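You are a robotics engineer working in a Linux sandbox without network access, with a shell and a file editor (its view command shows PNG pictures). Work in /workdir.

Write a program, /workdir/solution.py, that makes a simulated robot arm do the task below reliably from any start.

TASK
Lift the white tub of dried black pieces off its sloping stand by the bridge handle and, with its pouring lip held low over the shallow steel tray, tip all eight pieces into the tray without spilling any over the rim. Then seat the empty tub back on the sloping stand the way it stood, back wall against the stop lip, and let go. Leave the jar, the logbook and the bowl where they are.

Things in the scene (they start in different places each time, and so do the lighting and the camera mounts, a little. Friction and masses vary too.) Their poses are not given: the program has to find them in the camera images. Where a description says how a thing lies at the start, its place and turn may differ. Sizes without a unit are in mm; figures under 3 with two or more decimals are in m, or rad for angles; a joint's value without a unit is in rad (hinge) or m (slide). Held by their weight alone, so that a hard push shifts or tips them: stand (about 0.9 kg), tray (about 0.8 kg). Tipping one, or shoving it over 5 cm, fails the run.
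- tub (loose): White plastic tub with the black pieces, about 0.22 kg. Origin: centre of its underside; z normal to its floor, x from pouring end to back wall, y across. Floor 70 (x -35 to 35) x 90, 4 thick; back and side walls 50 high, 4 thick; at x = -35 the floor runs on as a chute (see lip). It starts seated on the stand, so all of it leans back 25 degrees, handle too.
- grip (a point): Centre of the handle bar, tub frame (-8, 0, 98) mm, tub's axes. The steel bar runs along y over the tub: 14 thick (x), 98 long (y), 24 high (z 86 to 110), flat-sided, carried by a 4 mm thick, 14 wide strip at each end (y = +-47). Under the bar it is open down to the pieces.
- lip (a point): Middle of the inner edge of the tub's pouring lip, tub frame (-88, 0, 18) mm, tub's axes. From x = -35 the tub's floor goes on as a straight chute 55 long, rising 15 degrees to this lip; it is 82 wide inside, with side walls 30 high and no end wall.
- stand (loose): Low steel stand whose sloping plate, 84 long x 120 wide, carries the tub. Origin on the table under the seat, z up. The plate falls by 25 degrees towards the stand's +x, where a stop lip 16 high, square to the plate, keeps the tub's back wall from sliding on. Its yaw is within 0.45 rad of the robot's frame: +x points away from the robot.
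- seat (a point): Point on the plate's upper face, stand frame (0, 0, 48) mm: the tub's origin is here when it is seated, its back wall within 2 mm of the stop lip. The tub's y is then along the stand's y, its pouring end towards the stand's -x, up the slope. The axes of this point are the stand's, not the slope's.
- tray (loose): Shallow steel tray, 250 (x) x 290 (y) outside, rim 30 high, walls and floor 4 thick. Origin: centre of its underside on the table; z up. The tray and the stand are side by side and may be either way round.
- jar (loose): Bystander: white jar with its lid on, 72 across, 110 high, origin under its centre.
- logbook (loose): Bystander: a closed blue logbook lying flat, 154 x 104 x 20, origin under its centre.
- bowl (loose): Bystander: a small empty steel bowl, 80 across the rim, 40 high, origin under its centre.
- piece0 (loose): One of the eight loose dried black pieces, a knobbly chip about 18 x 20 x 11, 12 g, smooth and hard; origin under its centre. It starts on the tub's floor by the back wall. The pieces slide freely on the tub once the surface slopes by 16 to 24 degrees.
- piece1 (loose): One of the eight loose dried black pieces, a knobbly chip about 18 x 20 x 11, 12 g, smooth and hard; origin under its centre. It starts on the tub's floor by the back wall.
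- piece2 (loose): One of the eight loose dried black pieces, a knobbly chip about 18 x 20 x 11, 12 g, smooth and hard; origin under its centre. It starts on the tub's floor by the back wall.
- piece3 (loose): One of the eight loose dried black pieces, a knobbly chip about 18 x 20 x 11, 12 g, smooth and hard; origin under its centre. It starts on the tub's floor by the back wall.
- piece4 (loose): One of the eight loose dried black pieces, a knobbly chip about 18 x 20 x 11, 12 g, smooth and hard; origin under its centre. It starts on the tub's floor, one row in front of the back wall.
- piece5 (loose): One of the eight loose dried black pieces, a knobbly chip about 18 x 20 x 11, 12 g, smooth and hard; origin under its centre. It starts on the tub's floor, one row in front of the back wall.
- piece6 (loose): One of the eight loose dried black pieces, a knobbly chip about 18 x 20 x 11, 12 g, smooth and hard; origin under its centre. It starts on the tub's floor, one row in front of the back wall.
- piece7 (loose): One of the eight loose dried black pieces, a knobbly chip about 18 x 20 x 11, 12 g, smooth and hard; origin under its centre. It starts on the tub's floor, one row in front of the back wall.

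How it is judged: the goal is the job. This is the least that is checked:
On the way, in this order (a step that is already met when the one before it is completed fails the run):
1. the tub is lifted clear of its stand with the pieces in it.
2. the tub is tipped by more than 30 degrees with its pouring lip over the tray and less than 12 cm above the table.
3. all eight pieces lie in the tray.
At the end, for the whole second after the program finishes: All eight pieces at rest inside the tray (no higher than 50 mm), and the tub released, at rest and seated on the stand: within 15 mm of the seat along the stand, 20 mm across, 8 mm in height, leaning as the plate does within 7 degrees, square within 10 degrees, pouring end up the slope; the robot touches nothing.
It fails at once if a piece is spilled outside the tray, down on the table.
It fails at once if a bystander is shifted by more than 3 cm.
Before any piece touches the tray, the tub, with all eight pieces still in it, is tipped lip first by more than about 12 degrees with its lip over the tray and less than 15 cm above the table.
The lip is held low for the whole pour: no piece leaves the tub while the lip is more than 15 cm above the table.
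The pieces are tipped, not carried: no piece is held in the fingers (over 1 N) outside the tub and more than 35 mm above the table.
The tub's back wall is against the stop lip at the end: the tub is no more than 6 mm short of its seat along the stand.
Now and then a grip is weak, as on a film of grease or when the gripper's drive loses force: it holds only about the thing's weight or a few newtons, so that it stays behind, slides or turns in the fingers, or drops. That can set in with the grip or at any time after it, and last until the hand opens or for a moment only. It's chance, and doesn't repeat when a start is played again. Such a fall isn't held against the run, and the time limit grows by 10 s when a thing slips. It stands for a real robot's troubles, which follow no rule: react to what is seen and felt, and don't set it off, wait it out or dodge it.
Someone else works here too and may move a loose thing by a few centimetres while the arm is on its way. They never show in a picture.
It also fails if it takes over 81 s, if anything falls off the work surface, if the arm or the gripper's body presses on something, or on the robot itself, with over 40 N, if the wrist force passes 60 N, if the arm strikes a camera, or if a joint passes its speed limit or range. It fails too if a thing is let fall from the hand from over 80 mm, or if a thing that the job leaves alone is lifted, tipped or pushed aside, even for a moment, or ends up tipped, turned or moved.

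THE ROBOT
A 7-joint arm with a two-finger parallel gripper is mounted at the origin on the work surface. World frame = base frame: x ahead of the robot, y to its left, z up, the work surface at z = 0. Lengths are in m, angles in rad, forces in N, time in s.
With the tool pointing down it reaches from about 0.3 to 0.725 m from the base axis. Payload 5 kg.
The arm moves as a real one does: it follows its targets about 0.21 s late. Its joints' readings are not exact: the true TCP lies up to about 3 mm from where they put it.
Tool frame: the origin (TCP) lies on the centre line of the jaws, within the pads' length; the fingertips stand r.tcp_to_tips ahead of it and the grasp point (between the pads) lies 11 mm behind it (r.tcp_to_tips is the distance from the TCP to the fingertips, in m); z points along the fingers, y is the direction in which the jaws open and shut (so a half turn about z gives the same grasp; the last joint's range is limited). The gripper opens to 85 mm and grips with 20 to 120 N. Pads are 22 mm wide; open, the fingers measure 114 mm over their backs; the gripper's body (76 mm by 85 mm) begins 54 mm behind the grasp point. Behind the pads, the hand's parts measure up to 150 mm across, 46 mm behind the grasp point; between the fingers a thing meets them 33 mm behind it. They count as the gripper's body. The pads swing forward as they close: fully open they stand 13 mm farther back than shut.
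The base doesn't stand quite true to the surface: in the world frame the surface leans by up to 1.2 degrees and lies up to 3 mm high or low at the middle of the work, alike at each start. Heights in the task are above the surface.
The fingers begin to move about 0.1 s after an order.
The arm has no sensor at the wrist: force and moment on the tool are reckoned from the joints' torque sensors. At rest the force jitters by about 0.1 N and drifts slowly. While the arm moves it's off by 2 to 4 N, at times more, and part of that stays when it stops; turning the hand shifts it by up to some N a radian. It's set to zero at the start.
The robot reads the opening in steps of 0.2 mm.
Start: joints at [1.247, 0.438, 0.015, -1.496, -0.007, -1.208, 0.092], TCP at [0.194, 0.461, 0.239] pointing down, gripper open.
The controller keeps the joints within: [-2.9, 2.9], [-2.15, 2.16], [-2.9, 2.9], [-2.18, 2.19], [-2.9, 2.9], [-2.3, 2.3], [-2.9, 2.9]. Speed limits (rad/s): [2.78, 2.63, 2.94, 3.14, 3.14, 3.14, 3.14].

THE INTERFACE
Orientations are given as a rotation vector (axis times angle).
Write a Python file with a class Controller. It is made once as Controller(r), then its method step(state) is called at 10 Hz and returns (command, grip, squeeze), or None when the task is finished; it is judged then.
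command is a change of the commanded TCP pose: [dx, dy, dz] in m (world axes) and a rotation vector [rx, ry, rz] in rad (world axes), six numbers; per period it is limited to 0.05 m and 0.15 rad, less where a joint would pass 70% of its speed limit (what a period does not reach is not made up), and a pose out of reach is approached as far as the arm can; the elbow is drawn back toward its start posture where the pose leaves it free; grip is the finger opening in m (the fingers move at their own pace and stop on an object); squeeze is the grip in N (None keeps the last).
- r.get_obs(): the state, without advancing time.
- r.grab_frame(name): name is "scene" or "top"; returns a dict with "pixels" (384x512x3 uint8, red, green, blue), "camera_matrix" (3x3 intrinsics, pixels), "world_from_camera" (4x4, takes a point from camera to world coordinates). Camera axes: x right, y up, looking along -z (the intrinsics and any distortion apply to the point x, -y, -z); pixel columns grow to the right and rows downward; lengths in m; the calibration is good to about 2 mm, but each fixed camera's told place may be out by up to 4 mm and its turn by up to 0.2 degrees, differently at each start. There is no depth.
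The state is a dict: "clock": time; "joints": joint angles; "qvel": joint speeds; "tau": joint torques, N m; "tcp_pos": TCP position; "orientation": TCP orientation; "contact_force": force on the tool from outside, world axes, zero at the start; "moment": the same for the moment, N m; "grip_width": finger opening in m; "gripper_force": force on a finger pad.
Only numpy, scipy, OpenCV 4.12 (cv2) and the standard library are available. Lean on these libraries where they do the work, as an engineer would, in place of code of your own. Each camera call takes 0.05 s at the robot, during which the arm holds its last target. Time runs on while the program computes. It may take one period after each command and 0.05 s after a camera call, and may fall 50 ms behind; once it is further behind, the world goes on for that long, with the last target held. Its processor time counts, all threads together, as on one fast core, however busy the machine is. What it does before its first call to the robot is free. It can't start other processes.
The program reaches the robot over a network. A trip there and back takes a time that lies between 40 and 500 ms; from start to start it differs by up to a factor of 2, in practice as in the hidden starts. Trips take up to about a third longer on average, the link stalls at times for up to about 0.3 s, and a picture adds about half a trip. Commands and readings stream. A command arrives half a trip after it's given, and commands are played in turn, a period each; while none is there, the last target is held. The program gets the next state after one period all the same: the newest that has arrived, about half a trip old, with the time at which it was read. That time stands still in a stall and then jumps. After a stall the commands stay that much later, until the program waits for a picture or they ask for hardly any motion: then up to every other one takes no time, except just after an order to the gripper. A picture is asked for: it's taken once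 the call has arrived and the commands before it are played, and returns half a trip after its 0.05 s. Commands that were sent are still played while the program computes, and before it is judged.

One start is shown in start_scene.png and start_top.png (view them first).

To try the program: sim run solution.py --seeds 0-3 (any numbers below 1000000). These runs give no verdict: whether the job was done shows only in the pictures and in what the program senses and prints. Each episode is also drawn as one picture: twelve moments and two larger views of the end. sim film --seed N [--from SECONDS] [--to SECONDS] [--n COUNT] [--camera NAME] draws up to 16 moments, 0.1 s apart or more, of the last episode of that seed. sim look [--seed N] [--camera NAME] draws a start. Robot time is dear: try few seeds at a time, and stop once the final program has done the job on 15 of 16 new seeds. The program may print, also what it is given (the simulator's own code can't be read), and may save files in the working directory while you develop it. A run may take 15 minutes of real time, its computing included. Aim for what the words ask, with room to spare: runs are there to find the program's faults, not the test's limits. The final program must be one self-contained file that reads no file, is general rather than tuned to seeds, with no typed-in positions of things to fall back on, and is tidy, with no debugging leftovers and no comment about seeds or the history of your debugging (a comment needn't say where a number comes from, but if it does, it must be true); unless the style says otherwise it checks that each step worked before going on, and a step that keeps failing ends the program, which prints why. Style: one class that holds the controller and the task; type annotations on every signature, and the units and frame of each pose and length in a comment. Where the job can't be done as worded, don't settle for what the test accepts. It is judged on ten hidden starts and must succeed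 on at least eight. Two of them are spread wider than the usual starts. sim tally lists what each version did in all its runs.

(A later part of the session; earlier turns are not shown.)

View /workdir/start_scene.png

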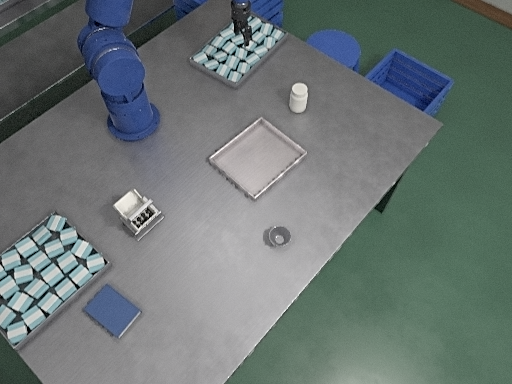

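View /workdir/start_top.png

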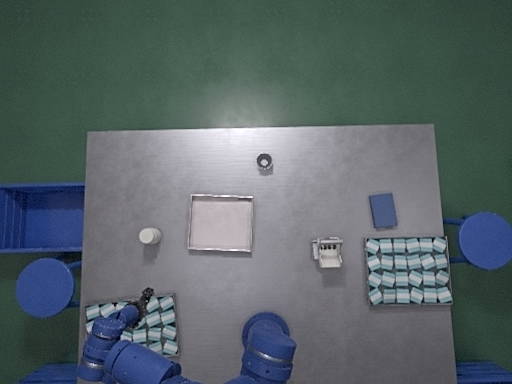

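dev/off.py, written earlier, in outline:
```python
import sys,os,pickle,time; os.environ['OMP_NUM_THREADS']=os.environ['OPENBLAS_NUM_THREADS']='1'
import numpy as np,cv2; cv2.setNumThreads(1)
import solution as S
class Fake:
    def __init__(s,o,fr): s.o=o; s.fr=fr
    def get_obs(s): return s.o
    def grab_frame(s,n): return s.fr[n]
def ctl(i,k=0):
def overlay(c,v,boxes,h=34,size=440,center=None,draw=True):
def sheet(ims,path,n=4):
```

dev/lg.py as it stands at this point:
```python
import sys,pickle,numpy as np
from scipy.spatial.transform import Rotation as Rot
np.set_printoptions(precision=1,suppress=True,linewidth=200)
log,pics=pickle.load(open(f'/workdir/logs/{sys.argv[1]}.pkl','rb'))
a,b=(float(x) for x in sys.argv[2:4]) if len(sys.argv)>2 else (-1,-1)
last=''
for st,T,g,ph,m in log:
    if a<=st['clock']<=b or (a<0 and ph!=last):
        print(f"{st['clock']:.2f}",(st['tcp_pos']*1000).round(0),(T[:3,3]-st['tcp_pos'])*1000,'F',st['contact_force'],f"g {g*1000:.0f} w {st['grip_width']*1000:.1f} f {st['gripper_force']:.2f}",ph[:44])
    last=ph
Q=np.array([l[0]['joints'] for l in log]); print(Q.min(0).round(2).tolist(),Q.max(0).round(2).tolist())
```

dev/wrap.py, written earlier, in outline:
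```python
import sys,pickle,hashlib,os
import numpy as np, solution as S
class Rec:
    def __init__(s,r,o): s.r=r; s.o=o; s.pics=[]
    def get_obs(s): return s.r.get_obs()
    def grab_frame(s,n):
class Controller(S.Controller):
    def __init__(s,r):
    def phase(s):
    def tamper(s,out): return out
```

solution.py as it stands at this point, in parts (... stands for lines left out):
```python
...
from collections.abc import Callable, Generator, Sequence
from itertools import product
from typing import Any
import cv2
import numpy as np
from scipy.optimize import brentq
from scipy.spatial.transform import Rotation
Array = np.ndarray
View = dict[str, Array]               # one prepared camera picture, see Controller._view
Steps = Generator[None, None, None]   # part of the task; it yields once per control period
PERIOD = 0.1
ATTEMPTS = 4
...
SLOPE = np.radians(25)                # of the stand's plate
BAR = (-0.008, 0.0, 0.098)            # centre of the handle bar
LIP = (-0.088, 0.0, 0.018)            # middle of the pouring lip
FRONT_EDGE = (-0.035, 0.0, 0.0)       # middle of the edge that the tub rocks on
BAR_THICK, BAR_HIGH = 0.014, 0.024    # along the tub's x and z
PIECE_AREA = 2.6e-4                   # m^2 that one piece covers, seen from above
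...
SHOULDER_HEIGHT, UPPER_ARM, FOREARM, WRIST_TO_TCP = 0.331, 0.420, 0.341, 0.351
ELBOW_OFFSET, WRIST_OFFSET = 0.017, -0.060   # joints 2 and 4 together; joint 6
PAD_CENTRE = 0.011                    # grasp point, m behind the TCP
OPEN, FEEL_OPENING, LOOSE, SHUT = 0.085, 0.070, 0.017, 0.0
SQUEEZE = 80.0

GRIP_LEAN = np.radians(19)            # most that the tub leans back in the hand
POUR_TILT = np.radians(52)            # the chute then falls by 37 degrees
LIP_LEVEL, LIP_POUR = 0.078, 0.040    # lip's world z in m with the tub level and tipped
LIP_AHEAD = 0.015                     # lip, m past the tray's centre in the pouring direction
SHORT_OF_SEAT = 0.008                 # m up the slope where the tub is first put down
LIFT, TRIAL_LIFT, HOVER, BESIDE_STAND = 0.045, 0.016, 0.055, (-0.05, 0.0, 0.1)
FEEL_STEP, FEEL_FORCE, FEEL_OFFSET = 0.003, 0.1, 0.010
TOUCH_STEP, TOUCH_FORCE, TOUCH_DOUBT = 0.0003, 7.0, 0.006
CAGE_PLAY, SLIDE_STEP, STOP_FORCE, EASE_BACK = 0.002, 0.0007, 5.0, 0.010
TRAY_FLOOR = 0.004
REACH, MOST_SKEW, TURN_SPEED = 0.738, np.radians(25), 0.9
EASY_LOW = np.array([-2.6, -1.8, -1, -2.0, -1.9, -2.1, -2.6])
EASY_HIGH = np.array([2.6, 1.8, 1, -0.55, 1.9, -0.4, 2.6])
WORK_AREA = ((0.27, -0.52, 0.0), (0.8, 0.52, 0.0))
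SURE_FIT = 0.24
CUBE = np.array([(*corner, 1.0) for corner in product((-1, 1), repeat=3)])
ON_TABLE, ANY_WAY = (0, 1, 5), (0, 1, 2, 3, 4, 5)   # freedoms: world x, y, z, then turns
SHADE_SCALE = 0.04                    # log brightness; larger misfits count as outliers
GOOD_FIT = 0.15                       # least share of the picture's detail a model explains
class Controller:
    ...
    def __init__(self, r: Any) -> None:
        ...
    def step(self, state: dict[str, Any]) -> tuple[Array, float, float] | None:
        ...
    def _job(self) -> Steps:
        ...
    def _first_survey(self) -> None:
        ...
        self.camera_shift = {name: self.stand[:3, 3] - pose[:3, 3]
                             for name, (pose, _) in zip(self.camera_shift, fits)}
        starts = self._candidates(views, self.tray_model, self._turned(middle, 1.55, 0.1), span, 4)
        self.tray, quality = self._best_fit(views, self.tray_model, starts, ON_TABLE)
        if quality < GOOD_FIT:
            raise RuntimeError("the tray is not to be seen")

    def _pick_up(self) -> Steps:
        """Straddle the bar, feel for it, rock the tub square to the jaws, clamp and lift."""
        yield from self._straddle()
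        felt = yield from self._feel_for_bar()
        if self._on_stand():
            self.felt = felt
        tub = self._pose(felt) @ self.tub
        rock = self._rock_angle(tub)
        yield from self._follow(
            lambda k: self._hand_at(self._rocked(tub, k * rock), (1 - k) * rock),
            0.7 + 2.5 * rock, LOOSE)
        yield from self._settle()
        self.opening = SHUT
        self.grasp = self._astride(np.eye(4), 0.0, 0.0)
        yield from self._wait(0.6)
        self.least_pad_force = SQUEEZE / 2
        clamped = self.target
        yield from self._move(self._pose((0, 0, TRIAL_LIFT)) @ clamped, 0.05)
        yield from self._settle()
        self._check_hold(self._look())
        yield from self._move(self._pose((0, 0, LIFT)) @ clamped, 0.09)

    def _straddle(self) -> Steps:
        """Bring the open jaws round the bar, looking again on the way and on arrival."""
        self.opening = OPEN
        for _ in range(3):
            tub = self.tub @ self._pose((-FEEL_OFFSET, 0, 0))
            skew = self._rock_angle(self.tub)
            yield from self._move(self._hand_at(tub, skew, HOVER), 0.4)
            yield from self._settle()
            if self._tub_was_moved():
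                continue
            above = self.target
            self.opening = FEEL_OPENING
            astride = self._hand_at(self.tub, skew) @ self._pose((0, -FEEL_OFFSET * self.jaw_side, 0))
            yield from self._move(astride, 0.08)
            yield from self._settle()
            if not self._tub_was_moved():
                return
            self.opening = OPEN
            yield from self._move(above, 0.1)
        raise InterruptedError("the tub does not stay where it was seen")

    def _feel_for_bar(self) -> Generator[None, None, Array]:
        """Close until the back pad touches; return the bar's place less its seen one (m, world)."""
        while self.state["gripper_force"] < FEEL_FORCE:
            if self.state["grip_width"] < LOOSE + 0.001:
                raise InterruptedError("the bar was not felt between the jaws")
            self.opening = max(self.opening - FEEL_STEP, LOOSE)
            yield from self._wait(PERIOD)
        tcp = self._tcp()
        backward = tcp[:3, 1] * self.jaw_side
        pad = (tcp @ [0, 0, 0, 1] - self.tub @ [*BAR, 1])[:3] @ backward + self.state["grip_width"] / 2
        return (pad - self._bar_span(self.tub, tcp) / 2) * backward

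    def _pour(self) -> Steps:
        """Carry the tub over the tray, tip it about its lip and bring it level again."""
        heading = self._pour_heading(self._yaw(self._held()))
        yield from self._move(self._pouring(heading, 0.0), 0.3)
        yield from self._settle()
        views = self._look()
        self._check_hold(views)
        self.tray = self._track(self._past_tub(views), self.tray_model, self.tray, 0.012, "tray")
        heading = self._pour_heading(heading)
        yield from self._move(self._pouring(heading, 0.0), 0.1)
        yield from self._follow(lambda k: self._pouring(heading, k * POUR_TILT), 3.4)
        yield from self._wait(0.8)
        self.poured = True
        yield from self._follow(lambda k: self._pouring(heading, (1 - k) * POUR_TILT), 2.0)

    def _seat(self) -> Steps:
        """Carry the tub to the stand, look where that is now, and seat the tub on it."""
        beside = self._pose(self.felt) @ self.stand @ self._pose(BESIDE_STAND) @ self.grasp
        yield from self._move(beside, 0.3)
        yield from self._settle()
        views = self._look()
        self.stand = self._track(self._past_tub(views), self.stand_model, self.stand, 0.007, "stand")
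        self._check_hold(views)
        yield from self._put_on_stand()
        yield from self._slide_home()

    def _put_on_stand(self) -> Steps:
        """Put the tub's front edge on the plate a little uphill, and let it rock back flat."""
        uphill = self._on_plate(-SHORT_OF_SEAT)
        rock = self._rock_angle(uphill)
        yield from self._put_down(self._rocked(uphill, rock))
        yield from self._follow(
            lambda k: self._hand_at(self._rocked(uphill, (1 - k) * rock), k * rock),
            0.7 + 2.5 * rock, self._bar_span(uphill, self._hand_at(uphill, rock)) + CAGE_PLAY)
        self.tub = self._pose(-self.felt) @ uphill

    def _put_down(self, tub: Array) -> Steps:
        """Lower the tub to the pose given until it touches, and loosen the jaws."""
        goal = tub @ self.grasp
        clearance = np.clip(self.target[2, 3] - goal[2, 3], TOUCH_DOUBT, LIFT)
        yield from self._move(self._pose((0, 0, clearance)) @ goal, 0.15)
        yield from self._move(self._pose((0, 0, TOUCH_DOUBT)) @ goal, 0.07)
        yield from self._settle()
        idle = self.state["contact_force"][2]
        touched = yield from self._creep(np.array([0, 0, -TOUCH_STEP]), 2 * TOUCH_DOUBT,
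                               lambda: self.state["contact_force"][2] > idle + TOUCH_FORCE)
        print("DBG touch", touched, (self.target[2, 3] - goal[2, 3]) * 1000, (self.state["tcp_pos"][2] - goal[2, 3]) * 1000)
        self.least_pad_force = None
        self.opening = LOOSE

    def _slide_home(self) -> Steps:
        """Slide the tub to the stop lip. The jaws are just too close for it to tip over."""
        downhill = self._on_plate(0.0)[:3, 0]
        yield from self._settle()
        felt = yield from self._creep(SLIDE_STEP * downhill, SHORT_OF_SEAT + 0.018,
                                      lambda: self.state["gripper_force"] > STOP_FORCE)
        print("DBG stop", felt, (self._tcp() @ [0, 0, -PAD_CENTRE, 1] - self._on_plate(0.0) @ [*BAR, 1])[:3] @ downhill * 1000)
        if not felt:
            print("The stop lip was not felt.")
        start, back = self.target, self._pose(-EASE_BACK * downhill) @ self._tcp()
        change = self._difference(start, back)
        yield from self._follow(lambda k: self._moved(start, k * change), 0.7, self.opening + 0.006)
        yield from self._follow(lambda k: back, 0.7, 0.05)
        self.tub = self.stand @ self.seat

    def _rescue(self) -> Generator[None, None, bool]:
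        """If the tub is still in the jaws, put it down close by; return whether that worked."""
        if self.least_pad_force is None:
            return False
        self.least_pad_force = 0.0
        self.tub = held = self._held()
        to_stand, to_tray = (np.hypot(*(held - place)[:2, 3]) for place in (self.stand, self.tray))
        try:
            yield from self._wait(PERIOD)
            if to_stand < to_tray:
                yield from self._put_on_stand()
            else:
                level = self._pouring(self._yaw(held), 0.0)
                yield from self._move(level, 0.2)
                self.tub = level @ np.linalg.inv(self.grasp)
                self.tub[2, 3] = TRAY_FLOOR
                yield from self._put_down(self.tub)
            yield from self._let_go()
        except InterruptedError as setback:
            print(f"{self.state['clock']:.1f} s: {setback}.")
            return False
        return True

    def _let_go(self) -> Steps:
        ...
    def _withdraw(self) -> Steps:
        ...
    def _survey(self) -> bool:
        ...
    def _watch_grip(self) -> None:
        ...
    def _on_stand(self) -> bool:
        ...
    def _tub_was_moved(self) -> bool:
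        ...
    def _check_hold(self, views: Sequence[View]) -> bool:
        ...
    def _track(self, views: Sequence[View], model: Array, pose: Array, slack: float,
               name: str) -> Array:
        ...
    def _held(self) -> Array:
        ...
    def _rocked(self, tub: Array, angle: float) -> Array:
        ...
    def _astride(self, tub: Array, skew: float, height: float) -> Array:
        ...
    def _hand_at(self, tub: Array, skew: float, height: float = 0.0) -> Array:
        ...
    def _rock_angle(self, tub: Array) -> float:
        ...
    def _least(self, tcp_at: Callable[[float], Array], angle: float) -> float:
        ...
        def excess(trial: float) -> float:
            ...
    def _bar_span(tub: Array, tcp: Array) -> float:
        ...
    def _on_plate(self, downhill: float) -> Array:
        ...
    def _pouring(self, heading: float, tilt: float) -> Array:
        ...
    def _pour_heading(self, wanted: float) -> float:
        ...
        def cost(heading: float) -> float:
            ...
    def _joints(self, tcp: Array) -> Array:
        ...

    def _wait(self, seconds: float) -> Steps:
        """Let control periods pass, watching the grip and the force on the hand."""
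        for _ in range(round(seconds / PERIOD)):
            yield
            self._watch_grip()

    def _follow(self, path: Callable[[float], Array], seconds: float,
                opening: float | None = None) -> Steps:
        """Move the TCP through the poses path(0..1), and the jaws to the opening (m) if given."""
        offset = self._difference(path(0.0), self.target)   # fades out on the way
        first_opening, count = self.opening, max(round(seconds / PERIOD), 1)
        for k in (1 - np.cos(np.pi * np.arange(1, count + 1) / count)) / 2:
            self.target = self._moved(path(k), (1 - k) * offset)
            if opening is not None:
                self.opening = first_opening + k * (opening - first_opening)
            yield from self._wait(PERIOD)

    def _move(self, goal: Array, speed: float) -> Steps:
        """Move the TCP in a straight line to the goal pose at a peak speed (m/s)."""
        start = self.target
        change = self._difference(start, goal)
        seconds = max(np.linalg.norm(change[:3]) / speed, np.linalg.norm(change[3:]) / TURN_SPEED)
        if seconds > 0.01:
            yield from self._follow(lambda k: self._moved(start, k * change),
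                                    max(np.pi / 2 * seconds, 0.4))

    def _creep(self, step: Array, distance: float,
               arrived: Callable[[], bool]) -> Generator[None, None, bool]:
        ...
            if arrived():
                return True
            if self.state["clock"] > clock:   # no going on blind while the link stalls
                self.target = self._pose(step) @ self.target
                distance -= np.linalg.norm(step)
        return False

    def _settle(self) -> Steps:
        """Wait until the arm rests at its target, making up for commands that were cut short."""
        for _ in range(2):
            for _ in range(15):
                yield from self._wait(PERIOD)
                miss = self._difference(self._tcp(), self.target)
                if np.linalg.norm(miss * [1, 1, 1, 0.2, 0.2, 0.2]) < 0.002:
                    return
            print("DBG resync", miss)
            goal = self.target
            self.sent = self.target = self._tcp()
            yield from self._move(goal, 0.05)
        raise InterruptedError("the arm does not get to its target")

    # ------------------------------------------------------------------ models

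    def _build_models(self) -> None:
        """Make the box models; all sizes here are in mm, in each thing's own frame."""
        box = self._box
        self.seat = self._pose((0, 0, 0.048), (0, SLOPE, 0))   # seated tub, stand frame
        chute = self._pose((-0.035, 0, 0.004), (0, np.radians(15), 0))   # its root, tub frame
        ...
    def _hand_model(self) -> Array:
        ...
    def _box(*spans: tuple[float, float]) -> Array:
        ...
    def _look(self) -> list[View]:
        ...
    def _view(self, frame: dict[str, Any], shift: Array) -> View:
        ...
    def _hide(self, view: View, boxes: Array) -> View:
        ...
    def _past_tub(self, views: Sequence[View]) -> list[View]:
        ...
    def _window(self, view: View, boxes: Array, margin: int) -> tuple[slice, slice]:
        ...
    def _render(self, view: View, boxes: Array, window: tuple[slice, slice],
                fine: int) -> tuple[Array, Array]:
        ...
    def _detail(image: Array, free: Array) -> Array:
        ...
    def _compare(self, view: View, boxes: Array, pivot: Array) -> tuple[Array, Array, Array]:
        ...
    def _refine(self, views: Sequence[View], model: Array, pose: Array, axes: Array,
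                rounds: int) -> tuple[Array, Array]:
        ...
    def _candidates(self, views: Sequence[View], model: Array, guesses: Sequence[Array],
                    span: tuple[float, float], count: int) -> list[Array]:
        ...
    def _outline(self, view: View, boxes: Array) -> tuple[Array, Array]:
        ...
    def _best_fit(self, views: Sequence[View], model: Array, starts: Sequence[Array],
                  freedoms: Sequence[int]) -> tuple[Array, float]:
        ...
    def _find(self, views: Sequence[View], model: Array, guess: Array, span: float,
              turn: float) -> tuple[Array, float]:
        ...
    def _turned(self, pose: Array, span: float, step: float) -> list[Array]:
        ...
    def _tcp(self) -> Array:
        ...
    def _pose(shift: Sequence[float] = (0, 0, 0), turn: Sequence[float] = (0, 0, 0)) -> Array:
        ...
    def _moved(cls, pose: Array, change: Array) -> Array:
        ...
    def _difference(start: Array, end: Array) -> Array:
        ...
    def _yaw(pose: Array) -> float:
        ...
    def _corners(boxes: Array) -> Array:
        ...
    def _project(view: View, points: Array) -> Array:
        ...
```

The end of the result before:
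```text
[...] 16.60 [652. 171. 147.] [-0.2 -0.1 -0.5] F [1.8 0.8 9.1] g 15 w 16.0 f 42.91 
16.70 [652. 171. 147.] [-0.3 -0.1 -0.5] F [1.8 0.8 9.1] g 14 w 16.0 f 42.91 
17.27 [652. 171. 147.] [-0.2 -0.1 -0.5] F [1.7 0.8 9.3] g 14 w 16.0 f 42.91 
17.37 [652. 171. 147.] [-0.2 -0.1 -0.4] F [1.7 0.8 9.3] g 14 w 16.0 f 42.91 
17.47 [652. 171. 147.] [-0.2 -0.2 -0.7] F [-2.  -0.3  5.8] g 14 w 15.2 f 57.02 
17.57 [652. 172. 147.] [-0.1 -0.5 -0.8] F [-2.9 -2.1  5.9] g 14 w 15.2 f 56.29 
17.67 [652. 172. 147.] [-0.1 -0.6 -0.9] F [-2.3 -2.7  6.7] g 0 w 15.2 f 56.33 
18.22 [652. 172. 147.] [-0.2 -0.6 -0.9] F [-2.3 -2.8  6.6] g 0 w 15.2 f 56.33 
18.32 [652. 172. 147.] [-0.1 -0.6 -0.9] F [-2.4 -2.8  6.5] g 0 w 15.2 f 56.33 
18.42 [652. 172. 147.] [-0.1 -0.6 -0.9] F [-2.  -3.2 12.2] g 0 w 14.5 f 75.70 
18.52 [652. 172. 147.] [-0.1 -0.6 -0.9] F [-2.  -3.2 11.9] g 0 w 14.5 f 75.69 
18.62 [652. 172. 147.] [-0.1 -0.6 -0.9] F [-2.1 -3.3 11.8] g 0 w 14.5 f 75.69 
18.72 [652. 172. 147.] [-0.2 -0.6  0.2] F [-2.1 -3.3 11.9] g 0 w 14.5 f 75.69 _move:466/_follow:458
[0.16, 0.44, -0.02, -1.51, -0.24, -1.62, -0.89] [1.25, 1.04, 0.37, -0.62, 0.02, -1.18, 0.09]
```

```bash
cd /workdir/dev; cat > t7.py <<'E'
from off import *
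ims=[]
L=looks(sys.argv[1]); s0=L[1][1].stand
for ph,c in L[2:]:
    v=c._look()[0]
    seat=s0@c.seat; best=None
    ax=np.zeros((6,2)); ax[:3,0]=seat[:3,0]; ax[3:,1]=seat[:3,1]
    for r in np.radians(range(0,31,5)):
        for d in (-.016,-.008,0,.008,.016):
            p,de=c._refine([v],c.full_tub_model,c._rocked(seat@c._pose((d,0,0)),r),ax,5); q=de[0]/(de[1]+30)
            if best is None or q>best[0]: best=(q,p)
    p=best[1]; rel=np.linalg.inv(seat)@p
    st,q=c._find([c._hide(v,p@c.tub_model)],c.stand_model,s0,.02,.05)
    print(round(c.state['clock'],1),'edge',(rel@[-.035,0,0,1])[:3]*1000+[35,0,0],'rock',np.degrees(np.arcsin(rel[2,0])).round(1),round(best[0],2),'stand',c._difference(s0,st)[:2]*1000,round(q,2))
    v['free'][:]=1
    ims+=[overlay(c,v,np.concatenate([p@c.tub_model,s0@c.stand_model]),h=30,size=420,center=s0[:3,3]+[0,0,.06])]
sheet(ims[:12],'/tmp/z.png',4)
E
python3 t7.py a661_2; cd ..;  python3 dev/lg.py a661_2 24.5 31 | cut -c1-100 | awk 'NR%2'
```

View /tmp/z.png

```text
6.6 edge [-0.91 -0.    4.47] rock -7.3 0.34 stand [-1.42 -2.19] 0.5
9.8 edge [-4.1   0.    5.56] rock 0.9 0.37 stand [-6.48 -1.07] 0.51
11.5 edge [-8.41  0.    0.82] rock 3.6 0.37 stand [-12.17   0.19] 0.44
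13.1 edge [-15.24   0.    -2.37] rock 3.9 0.4 stand [-17.27   1.95] 0.42
14.8 edge [-17.73   0.    -1.21] rock 7.0 0.42 stand [-21.69   4.3 ] 0.38
15.8 edge [-17.73   0.    -1.35] rock 7.2 0.44 stand [-22.06   4.6 ] 0.43
16.7 edge [-17.67   0.    -1.33] rock 7.2 0.43 stand [-21.68   4.38] 0.41
17.7 edge [-17.89   0.    -1.29] rock 7.1 0.43 stand [-21.95   4.46] 0.41
18.7 edge [-17.7    0.    -1.33] rock 7.2 0.42 stand [-21.84   4.44] 0.39
20.3 edge [-13.54   0.    -1.39] rock 17.4 0.32 stand [-11.24   0.89] 0.42
26.7 edge [-15.95   0.     6.05] rock -10.0 0.4 stand [-13.28   1.06] 0.45
29.4 edge [-13.18   0.     5.31] rock -8.7 0.36 stand [-13.17   1.18] 0.49
24.52 [641. 174. 161.] [-0.5  0.6 -1.9] F [-0.5 -0.8 -2.9] g 0 w 12.0 f 77.94 _put_on_stand:230/_put
24.73 [641. 174. 161.] [-0.5  0.6 -1.8] F [-0.  -1.5  3.7] g 0 w 12.0 f 79.22 _put_on_stand:230/_put
24.93 [641. 175. 160.] [ 0.6 -0.2 -2.4] F [ 2.1 -2.9 12.2] g 17 w 12.0 f 81.46 _put_on_stand:231/_fo
25.12 [641. 175. 160.] [ 4.2 -1.7 -4.7] F [0.4 0.1 0.2] g 18 w 17.0 f 0.64 _put_on_stand:231/_follow
25.32 [640. 175. 157.] [ 9.9 -3.3 -5.9] F [ 1.4 -1.6  1.5] g 19 w 17.7 f 0.82 _put_on_stand:231/_fol
25.52 [646. 173. 155.] [ 9.6 -3.4 -8.7] F [ 1.   0.1 -0.6] g 21 w 18.6 f 0.47 _put_on_stand:231/_fol
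25.73 [650. 172. 152.] [  9.9  -3.8 -10.4] F [-0.5 -2.3  1.1] g 22 w 19.8 f 1.11 _put_on_stand:231/_
25.93 [656. 171. 147.] [ 7.8 -3.3 -8.9] F [ 1.7 -1.3  2. ] g 22 w 21.1 f 1.30 _put_on_stand:231/_fol
26.12 [657. 168. 142.] [ 7.7 -1.2 -5.7] F [ 0.7 -0.8  0.3] g 23 w 22.1 f 0.54 _put_on_stand:231/_fol
26.32 [662. 168. 139.] [ 2.8 -1.5 -2.8] F [ 0.8 -1.2 -0.1] g 23 w 22.6 f 0.40 
26.52 [664. 169. 138.] [ 0.6 -1.7 -1.2] F [ 0.9 -1.2  0.7] g 23 w 22.8 f 0.46 
26.73 [665. 169. 137.] [-0.1 -1.7 -0.9] F [ 0.  -0.6 -0.8] g 24 w 22.8 f 0.42 _follow:458
27.39 [665. 167. 137.] [-0.6 -0.4 -0.9] F [-0.1  0.3 -0.6] g 32 w 22.8 f 0.45 _follow:458
27.59 [665. 167. 137.] [-0.7 -0.1 -1. ] F [-1.2  0.6  0.2] g 46 w 26.9 f 0.00 _follow:458
27.79 [666. 167. 137.] [-0.8  0.3 -0.9] F [-0.6 -0.1  0.2] g 62 w 38.3 f 0.00 _follow:458
27.99 [665. 166. 137.] [-0.3  0.8 -0.4] F [-0.6  0.4 -0.4] g 76 w 53.6 f 0.00 _follow:458
28.19 [665. 166. 137.] [-0.3  0.8 -0.4] F [-0.5  0.4 -0.2] g 84 w 69.1 f 0.00 _follow:458
28.39 [665. 166. 137.] [-0.3  0.8 -0.4] F [-0.4  0.5 -0.3] g 85 w 80.7 f 0.00 
28.59 [665. 166. 137.] [-0.3  0.8 -0.4] F [-0.5  0.6 -0.2] g 85 w 85.0 f 0.00 
28.79 [665. 166. 137.] [-0.3  0.8 -0.4] F [-0.5  0.6 -0.3] g 85 w 85.0 f 0.00 
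28.99 [665. 166. 136.] [ 0.1  0.9 -0.1] F [-0.9  0.4 -0.1] g 85 w 85.0 f 0.00 
29.19 [665. 167. 136.] [ 0.1 -0.  -0. ] F [-1.1 -1.6  0.1] g 85 w 85.0 f 0.00 
29.39 [665. 167. 136.] [ 0.2 -0.2 -0. ] F [-0.9 -1.3  0.3] g 85 w 85.0 f 0.00
```

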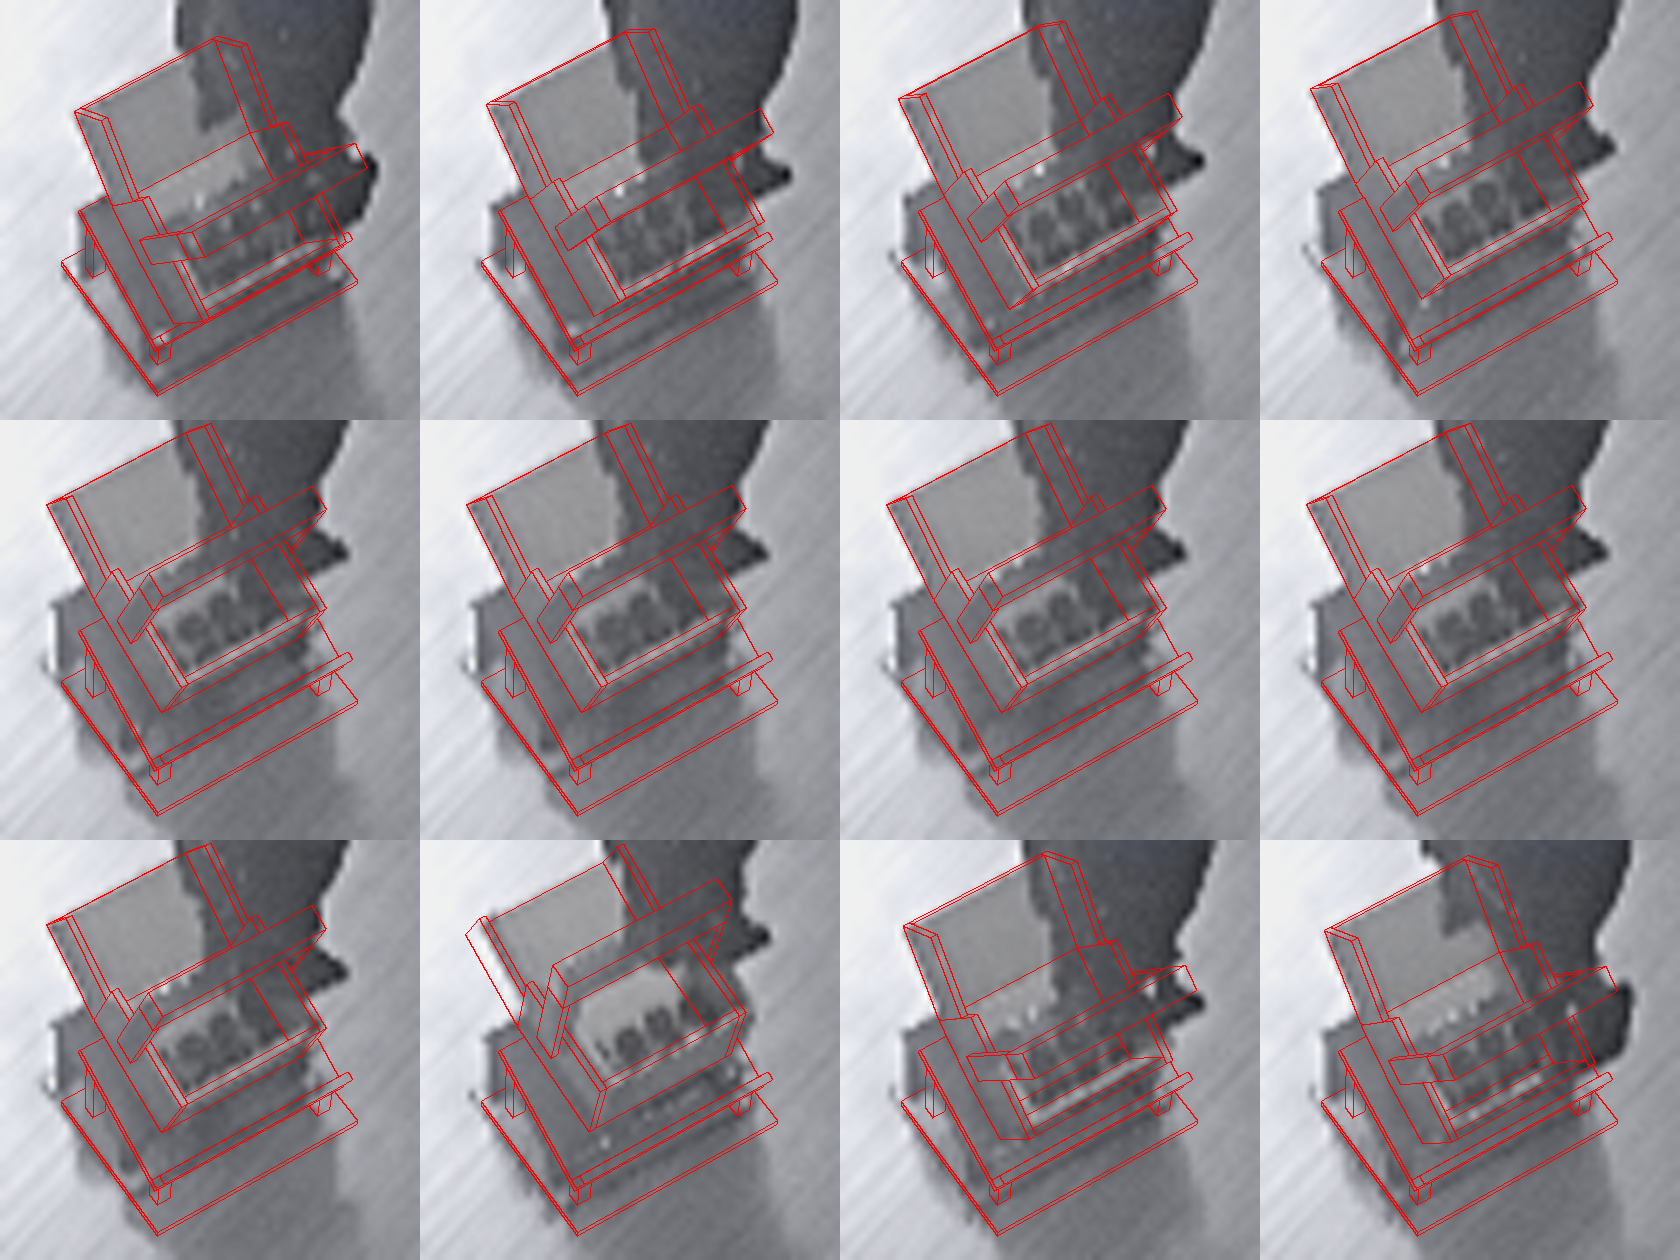

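```bash
cd /workdir; python3 - <<'E'
s=open('solution.py').read()
def cut(a,b,new):
    global s
    i=s.index(a); j=s.index(b,i); s=s[:i]+new+s[j:]
cut("    def _pick_up(self)","    def _pour(self)",'''    def _pick_up(self) -> Steps:
        """Straddle the bar, feel for it, rock the tub square to the jaws, clamp and lift."""
        yield from self._straddle()
        felt = yield from self._feel_for_bar()
        tub = self._pose(felt) @ self.tub
        rock = self._rock_angle(tub)
        yield from self._move(self._hand_at(tub, rock, -DEEP), 0.04)
        yield from self._rock(tub, (0.0, rock), (-DEEP, SHALLOW))
        yield from self._settle()
        self.opening = SHUT
        self.grasp = self._astride(np.eye(4), 0.0, SHALLOW)
        self.felt = felt
        yield from self._wait(0.4)
        self.least_pad_force = 0.0
        clamped = self.target
        yield from self._move(self._pose((0, 0, TRIAL_LIFT)) @ clamped, 0.05)
        self.least_pad_force = SQUEEZE / 2
        yield from self._settle()
        self._check_hold(self._look())
        yield from self._move(self._pose((0, 0, LIFT)) @ clamped, 0.09)

    def _straddle(self) -> Steps:
        """Bring the open jaws round the bar, looking again on the way and on arrival."""
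        for _ in range(3):
            self.opening = OPEN
            skew = self._rock_angle(self.tub)
            yield from self._move(self._hand_at(self.tub, skew, HOVER), 0.4)
            yield from self._settle()
            if self._tub_was_moved():
                continue
            above = self.target
            self.opening = FEEL_OPENING
            behind = self._pose((0, FEEL_OFFSET * self.jaw_side, 0))
            yield from self._move(self._hand_at(self.tub, skew, -DEEP) @ behind, 0.09)
            yield from self._settle()
            if not self._tub_was_moved():
                return
            self.opening = OPEN
            yield from self._move(above, 0.1)
        raise InterruptedError("the tub does not stay where it was seen")

    def _feel_for_bar(self) -> Generator[None, None, Array]:
        """Close until the front pad touches; return the bar's place less its seen one (m, world)."""
        while self.state["gripper_force"] < FEEL_FORCE:
            if self.state["grip_width"] < LOOSE + 0.001:
                raise InterruptedError("the bar was not felt between the jaws")
            self.opening = max(self.opening - FEEL_STEP, LOOSE)
            yield from self._wait(PERIOD)
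        tcp = self._tcp()
        span = self._bar_span(self.tub, tcp)
        self.opening = max(self.opening, span + 2 * ROCK_PLAY)
        backward = tcp[:3, 1] * self.jaw_side
        centre = (tcp[:, 3] - self.tub @ [*BAR, 1])[:3] @ backward
        return (centre - (self.state["grip_width"] + FEEL_STEP / 2 - span) / 2) * backward

    def _rock(self, tub: Array, angles: tuple[float, float], heights: tuple[float, float]) -> Steps:
        """Rock a resting tub from one angle (rad) to another with the back pad.

        The pads go from one height (m) over the bar to another. They must slide up the bar:
        sliding down, they wedge the tub against the plate and drag the stand along.
        """
        def poses(k: float) -> tuple[Array, Array]:
            angle, height = (np.interp(k, (0, 1), ends) for ends in (angles, heights))
            rocked = self._rocked(tub, angle)
            return rocked, self._hand_at(rocked, max(angles) - angle, height)

        yield from self._follow(lambda k: poses(k)[1], 0.8 + 2.5 * max(angles),
                                lambda k: self._bar_span(*poses(k)) + ROCK_PLAY)

''')
cut("    def _put_on_stand(self)","    def _rescue(self)",'''    def _put_on_stand(self) -> Steps:
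        """Put the tub's front edge on the plate a little uphill, and let it rock back flat."""
        uphill = self._on_plate(-SHORT_OF_SEAT)
        rock = self._rock_angle(uphill)
        yield from self._put_down(self._rocked(uphill, rock))
        height = (np.linalg.inv(self._rocked(uphill, rock)) @ self._tcp())[2, 3] + PAD_CENTRE - BAR[2]
        yield from self._rock(uphill, (rock, 0.0), (height, height + 0.02 * rock))
        self.tub = self._pose(-self.felt) @ uphill

    def _put_down(self, tub: Array) -> Steps:
        """Lower the tub to the pose given until it touches, and loosen the jaws."""
        goal = tub @ self.grasp
        clearance = np.clip(self.target[2, 3] - goal[2, 3], TOUCH_DOUBT, LIFT)
        yield from self._move(self._pose((0, 0, clearance)) @ goal, 0.15)
        yield from self._move(self._pose((0, 0, TOUCH_DOUBT)) @ goal, 0.07)
        yield from self._settle()
        idle = self.state["contact_force"][2]
        touched = yield from self._creep(np.array([0, 0, -TOUCH_STEP]), 2 * TOUCH_DOUBT,
                               lambda: self.state["contact_force"][2] > idle + TOUCH_FORCE)
        print("DBG touch", touched, round((self.state["tcp_pos"][2] - goal[2, 3]) * 1000, 1))
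        self.least_pad_force = None
        self.opening = LOOSE
        self.target = self._tcp()

    def _slide_home(self) -> Steps:
        """Slide the tub to the stop lip, in jaws that are too close for it to tip over."""
        uphill = self._on_plate(-SHORT_OF_SEAT / 2)
        start = self._hand_at(uphill, self._rock_angle(uphill))
        span = self._bar_span(uphill, start)
        self.opening = span + 2 * SHORT_OF_SEAT
        yield from self._move(start, 0.03)
        yield from self._settle()
        yield from self._follow(lambda k: start, 0.5, lambda k: span + SLIDE_PLAY)
        outward = self.stand[:3, 0]   # level, so that the pads slide up the bar
        felt = yield from self._creep(SLIDE_STEP * outward, 0.03,
                                      lambda: self.state["gripper_force"] > STOP_FORCE)
        print("DBG stop", felt, round((self._tcp() @ [0, 0, -PAD_CENTRE, 1] - self._on_plate(0.0) @ [*BAR, 1])[:3] @ outward * 1000, 1))
        if not felt:
            print("The stop lip was not felt.")
        end = self._pose(-EASE_BACK * outward + [0, 0, EASE_BACK / 2]) @ self._tcp()
        yield from self._follow(lambda k: end, 0.7, lambda k: span + 0.008)
        yield from self._follow(lambda k: end, 0.7, lambda k: 0.05)
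        self.tub = self.stand @ self.seat

''')
cut("    def _follow(self","    def _move(self",'''    def _follow(self, path: Callable[[float], Array], seconds: float,
                opening: Callable[[float], float] | None = None) -> Steps:
        """Merge into the TCP poses path(0..1) and, if given, the openings (m) opening(0..1)."""
        offset = self._difference(path(0.0), self.target)
        wider = self.opening - opening(0.0) if opening else 0.0
        count = max(round(seconds / PERIOD), 1)
        for k in (1 - np.cos(np.pi * np.arange(1, count + 1) / count)) / 2:
            self.target = self._moved(path(k), (1 - k) * offset)
            if opening:
                self.opening = opening(k) + (1 - k) * wider
            yield from self._wait(PERIOD)

''')
cut("    def _settle(self)","    # ------------------------------------------------------------------ models",'''    def _settle(self) -> Steps:
        """Wait until the arm is at its target, making up for commands that were cut short."""
        for _ in range(2):
            for waited in range(12):
                yield from self._wait(PERIOD)
                miss = np.linalg.norm(self._difference(self._tcp(), self.target) * [1, 1, 1, 0.2, 0.2, 0.2])
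                if miss < (0.002 if waited < 6 else 0.005):
                    return
            print("DBG resync", miss)
            goal = self.target
            self.sent = self.target = self._tcp()
            yield from self._move(goal, 0.05)
        raise InterruptedError("the arm does not get to its target")

''')
s=s.replace("FEEL_STEP, FEEL_FORCE, FEEL_OFFSET = 0.003, 0.1, 0.010","FEEL_STEP, FEEL_FORCE, FEEL_OFFSET = 0.003, 0.04, 0.010\nDEEP, SHALLOW, ROCK_PLAY = 0.007, 0.003, 0.003")
s=s.replace("0.0003, 7.0, 0.006","0.0004, 6.0, 0.008").replace("CAGE_PLAY, SLIDE_STEP, STOP_FORCE, EASE_BACK = 0.002,","SLIDE_PLAY, SLIDE_STEP, STOP_FORCE, EASE_BACK = 0.0016,")
open('solution.py','w').write(s)
E
cat > dev/x1.py <<'E'
import sys; sys.path.insert(0,'/workdir/dev')
import wrap, numpy as np, solution as S
class Controller(wrap.Controller):
    def _job(s):
        s._first_survey()
        yield from s._pick_up()
        yield from s._move(s._pose(s.felt)@s.stand@s._pose(S.BESIDE_STAND)@s.grasp,.2); yield from s._settle(); s._look()
        S.SHORT_OF_SEAT=.016
        yield from s._put_on_stand(); yield from s._wait(.5); s._look()
        yield from s._follow(lambda k:s.target,1.2,lambda k:.085); yield from s._wait(1); s._look()
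E
cat > dev/t7.py <<'E'
from off import *
for n in sys.argv[1:]:
  L=looks(n); s0=L[1][1].stand
  for ph,c in L[2:]:
    v=c._look()[0]
    seat=s0@c.seat; best=None
    ax=np.zeros((6,2)); ax[:3,0]=seat[:3,0]; ax[:3,1]=seat[:3,1]
    for d in (-.02,-.014,-.007,0,.007):
        p,de=c._refine([v],c.full_tub_model,seat@c._pose((d,0,0)),ax,6); q=de[0]/(de[1]+30)
        if best is None or q>best[0]: best=(q,p)
    p=best[1]; rel=np.linalg.inv(seat)@p
    held=c.state['grip_width']<.014
    st,q=c._find([c._hide(v,(c._held() if held else p)@c.tub_model)],c.stand_model,s0,.02,.05)
    print(n,round(c.state['clock'],1),'held' if held else ('tub',rel[:2,3]*1000,round(best[0],2)),'stand',(np.linalg.inv(s0)@st)[:2,3]*1000,round(q,2))
E
sim run dev/x1.py --seeds 10;sim run dev/x1.py --seeds 5; python3 dev/lg.py a661_3 7.8 12.4 | cut -c1-100; cd dev; python3 t7.py a661_3 ce09_0
```

```text
seed 10: ran (25.73 s, 1.96 s of it while the program computed)
  peaks (forces smoothed over 0.04 s; joint_speed as a share of its limit): {'wrist_N': 13.84, 'joint_speed': 0.4}
  printed:
    DBG track tub [ 0.4 -0.3  0.   0.   0.  -1.3] 0.4
    DBG track tub [ 1.4 -1.2  0.   0.   0.  -2.4] 0.42
    DBG touch True -1.3
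    log a661_3 felt [-3.4  1.1  0.3]
seed 10 drawn, picture: /workdir/pics/film_19_10.png
1 run
seed 5: ran (26.47 s, 1.88 s of it while the program computed)
  peaks (forces smoothed over 0.04 s; joint_speed as a share of its limit): {'wrist_N': 13.68, 'joint_speed': 0.47}
  printed:
    DBG track tub [-0.4 -0.5  0.   0.   0.   0.2] 0.36
    DBG track tub [-0.1  0.2  0.   0.   0.   0.1] 0.37
    DBG touch True -1.7
    log ce09_0 felt [ 2.4  0.7 -0.3]
seed 5 drawn, picture: /workdir/pics/film_20_5.png
1 run
7.84 [692. 158. 122.] [-0.9 -0.4 -1. ] F [-1.3  0.1  0.5] g 61 w 70.0 f 0.00 _pick_up:149/_feel_for_
7.94 [692. 158. 122.] [-0.9 -0.4 -1. ] F [-1.5  0.2  1. ] g 58 w 67.0 f 0.00 _pick_up:149/_feel_for_
8.04 [693. 158. 122.] [-1.1 -0.3 -1. ] F [-1.6 -0.1  0.8] g 55 w 64.0 f 0.00 _pick_up:149/_feel_for_
8.14 [693. 158. 122.] [-1.2 -0.4 -0.9] F [-1.6  0.3  0.7] g 52 w 61.0 f 0.00 _pick_up:149/_feel_for_
8.24 [692. 158. 122.] [-1.  -0.3 -0.5] F [-1.9  0.6  0.8] g 49 w 58.1 f 0.00 _pick_up:149/_feel_for_
8.34 [692. 158. 121.] [-0.3 -0.3  0.3] F [-0.3 -0.2  1.3] g 46 w 54.9 f 0.00 _pick_up:149/_feel_for_
8.44 [691. 158. 121.] [ 0.1 -0.2  0.8] F [-0.2  0.2  1.4] g 43 w 52.0 f 0.00 _pick_up:149/_feel_for_
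8.54 [691. 158. 120.] [ 0.2 -0.2  1. ] F [-1.4  0.1  1.2] g 40 w 49.0 f 0.00 _pick_up:149/_feel_for_
8.64 [691. 158. 120.] [-0.5  0.2  1.5] F [-2.3  0.6  2.9] g 40 w 46.0 f 0.54 _pick_up:152/_move:487/
8.74 [691. 158. 120.] [-3.6  1.3  2. ] F [-2.5  0.7  2.9] g 40 w 43.1 f 0.70 _pick_up:152/_move:487/
8.84 [690. 158. 120.] [-7.5  2.7  2.6] F [-3.4  0.1  2. ] g 40 w 40.1 f 0.67 _pick_up:152/_move:487/
8.94 [690. 158. 119.] [-9.9  3.8  3.2] F [-1.5 -0.1  0.9] g 40 w 39.9 f 0.44 _pick_up:152/_move:487/
9.04 [687. 158. 120.] [-8.8  4.5  2.6] F [ 0.3 -1.4  0.3] g 40 w 39.9 f 0.36 _pick_up:152/_move:487/
9.14 [686. 160. 121.] [-7.4  2.4  1.8] F [-0.8 -0.6 -0.3] g 40 w 39.9 f 0.00 _pick_up:153/_rock:212/
9.23 [683. 163. 122.] [-5.3 -0.7  1.6] F [-1.  -1.3 -0.4] g 39 w 39.9 f 0.00 _pick_up:153/_rock:212/
9.34 [681. 163. 124.] [-4.2  0.5  1.5] F [-0.  -0.1 -2.2] g 38 w 39.9 f 0.00 _pick_up:153/_rock:212/
9.44 [680. 161. 124.] [-4.7  2.2  2.8] F [-0.5 -0.3 -0.2] g 37 w 39.8 f 0.00 _pick_up:153/_rock:212/
9.54 [679. 162. 124.] [-5.8  2.4  5.3] F [-1.2 -0.3 -1.6] g 35 w 39.1 f 0.00 _pick_up:153/_rock:212/
9.64 [678. 162. 124.] [-7.3  2.6  7.8] F [-1.5  0.6 -1.8] g 33 w 38.1 f 0.00 _pick_up:153/_rock:212/
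9.74 [678. 163. 125.] [-9.6  2.9  9.5] F [-1.1 -0.  -0.3] g 31 w 36.6 f 0.00 _pick_up:153/_rock:212/
9.84 [678. 163. 127.] [-12.    3.3  10.2] F [-1.   0.8  0.6] g 29 w 35.0 f 0.00 _pick_up:153/_rock:2
9.94 [675. 163. 130.] [-11.8   4.6  10.2] F [-0.5 -0.3  0.3] g 26 w 33.0 f 0.00 _pick_up:153/_rock:2
10.04 [673. 163. 132.] [-11.9   5.5  10. ] F [-0.3 -0.1 -1.7] g 24 w 30.7 f 0.47 _pick_up:153/_rock:
10.14 [670. 164. 135.] [-11.7   4.6   9.8] F [ 0.6 -1.8 -0.8] g 22 w 28.5 f 0.63 _pick_up:153/_rock:
10.23 [668. 166. 137.] [-11.1   3.5   9.5] F [ 1.3 -0.9 -0.3] g 20 w 26.4 f 0.60 _pick_up:153/_rock:
10.34 [664. 168. 139.] [-9.   2.5  8.1] F [ 0.4 -0.7 -0.8] g 19 w 24.3 f 0.69 _pick_up:153/_rock:212
10.44 [660. 169. 142.] [-6.8  1.5  6.3] F [ 0.  -1.2 -0.9] g 18 w 22.3 f 0.76 _pick_up:153/_rock:212
10.54 [657. 169. 145.] [-4.5  1.4  4.6] F [-0.3  0.  -1.5] g 17 w 20.5 f 0.38 _pick_up:153/_rock:212
10.64 [656. 169. 146.] [-3.9  2.4  3.2] F [ 0.3 -0.5 -0.7] g 17 w 19.0 f 0.46 _pick_up:153/_rock:212
10.74 [655. 169. 148.] [-2.5  2.1  1.8] F [ 0.4 -0.5 -0.6] g 17 w 18.0 f 0.47 _pick_up:154/_settle:5
10.84 [654. 170. 149.] [-1.4  0.9  0.6] F [ 0.1 -1.7  0.2] g 0 w 17.2 f 0.54 _pick_up:158
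10.94 [653. 171. 150.] [-0.6 -0.  -0.1] F [-0.9 -1.6  0.5] g 0 w 17.0 f 0.52 _pick_up:158
11.04 [653. 171. 150.] [-0.2 -0.3 -0.3] F [-1.4 -1.5  0.1] g 0 w 17.0 f 0.51 _pick_up:158
11.14 [653. 171. 150.] [-0.4 -0.2 -0.6] F [ 1.5 -0.2  7.4] g 0 w 12.7 f 80.24 _pick_up:158
11.24 [653. 171. 150.] [-0.4 -0.1  0.8] F [-0.6 -0.1 -1.2] g 0 w 12.7 f 78.91 _pick_up:161/_move:487
11.34 [653. 171. 150.] [-0.2 -0.1  4.9] F [ 1.7 -0.3  5.4] g 0 w 12.7 f 79.87 _pick_up:161/_move:487
11.44 [653. 171. 150.] [-0.2 -0.1  9.8] F [ 1.9 -0.4  5.7] g 0 w 12.7 f 79.93 _pick_up:161/_move:487
11.54 [653. 171. 150.] [-0.2 -0.1 13.9] F [ 2.  -0.4  5.6] g 0 w 12.7 f 79.94 _pick_up:161/_move:487
11.64 [653. 171. 150.] [-0.2 -0.1 15. ] F [-1.3  0.3 -2.3] g 0 w 12.7 f 78.66 _pick_up:161/_move:487
11.74 [652. 171. 152.] [ 0.4  0.4 13.2] F [-0.8 -0.4 -4.1] g 0 w 12.7 f 78.63 _pick_up:163/_settle:5
11.84 [652. 169. 157.] [0.4 1.5 8. ] F [-1.8 -1.2 -2.5] g 0 w 12.7 f 78.64 _pick_up:163/_settle:507
11.94 [653. 169. 163.] [-0.7  1.9  2.9] F [-1.  -0.5 -4. ] g 0 w 12.7 f 78.64 _pick_up:163/_settle:5
12.04 [653. 171. 165.] [-0.4  0.4  3.5] F [ 0.3 -0.1 -3.3] g 0 w 12.7 f 78.64 _pick_up:165/_move:487
[0.16, 0.44, -0.02, -1.52, -0.28, -1.64, -0.9] [1.25, 1.1, 0.37, -0.56, 0.02, -1.18, 0.09]
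a661_3 7.0 ('tub', array([-0.41,  2.43]), np.float32(0.35)) stand [-0.68 -2.41] 0.56
a661_3 12.0 held stand [-4.05 -1.74] 0.41
a661_3 14.2 held stand [-4.19 -1.37] 0.47
a661_3 21.2 ('tub', array([-14.25,   4.02]), np.float32(0.39)) stand [-4.3  -1.77] 0.41
a661_3 23.9 ('tub', array([-2.72,  2.48]), np.float32(0.4)) stand [-1.91 -2.62] 0.46
ce09_0 7.1 ('tub', array([0.71, 3.87]), np.float32(0.28)) stand [-0.64 -1.15] 0.43
ce09_0 12.5 held stand [-2.05 -1.64] 0.45
ce09_0 14.7 held stand [-1.69 -2.83] 0.48
ce09_0 21.9 ('tub', array([-11.9 ,   4.84]), np.float32(0.25)) stand [-2.62 -1.78] 0.42
ce09_0 24.6 ('tub', array([-0.17,  4.63]), np.float32(0.29)) stand [-1.41 -1.12] 0.45
```

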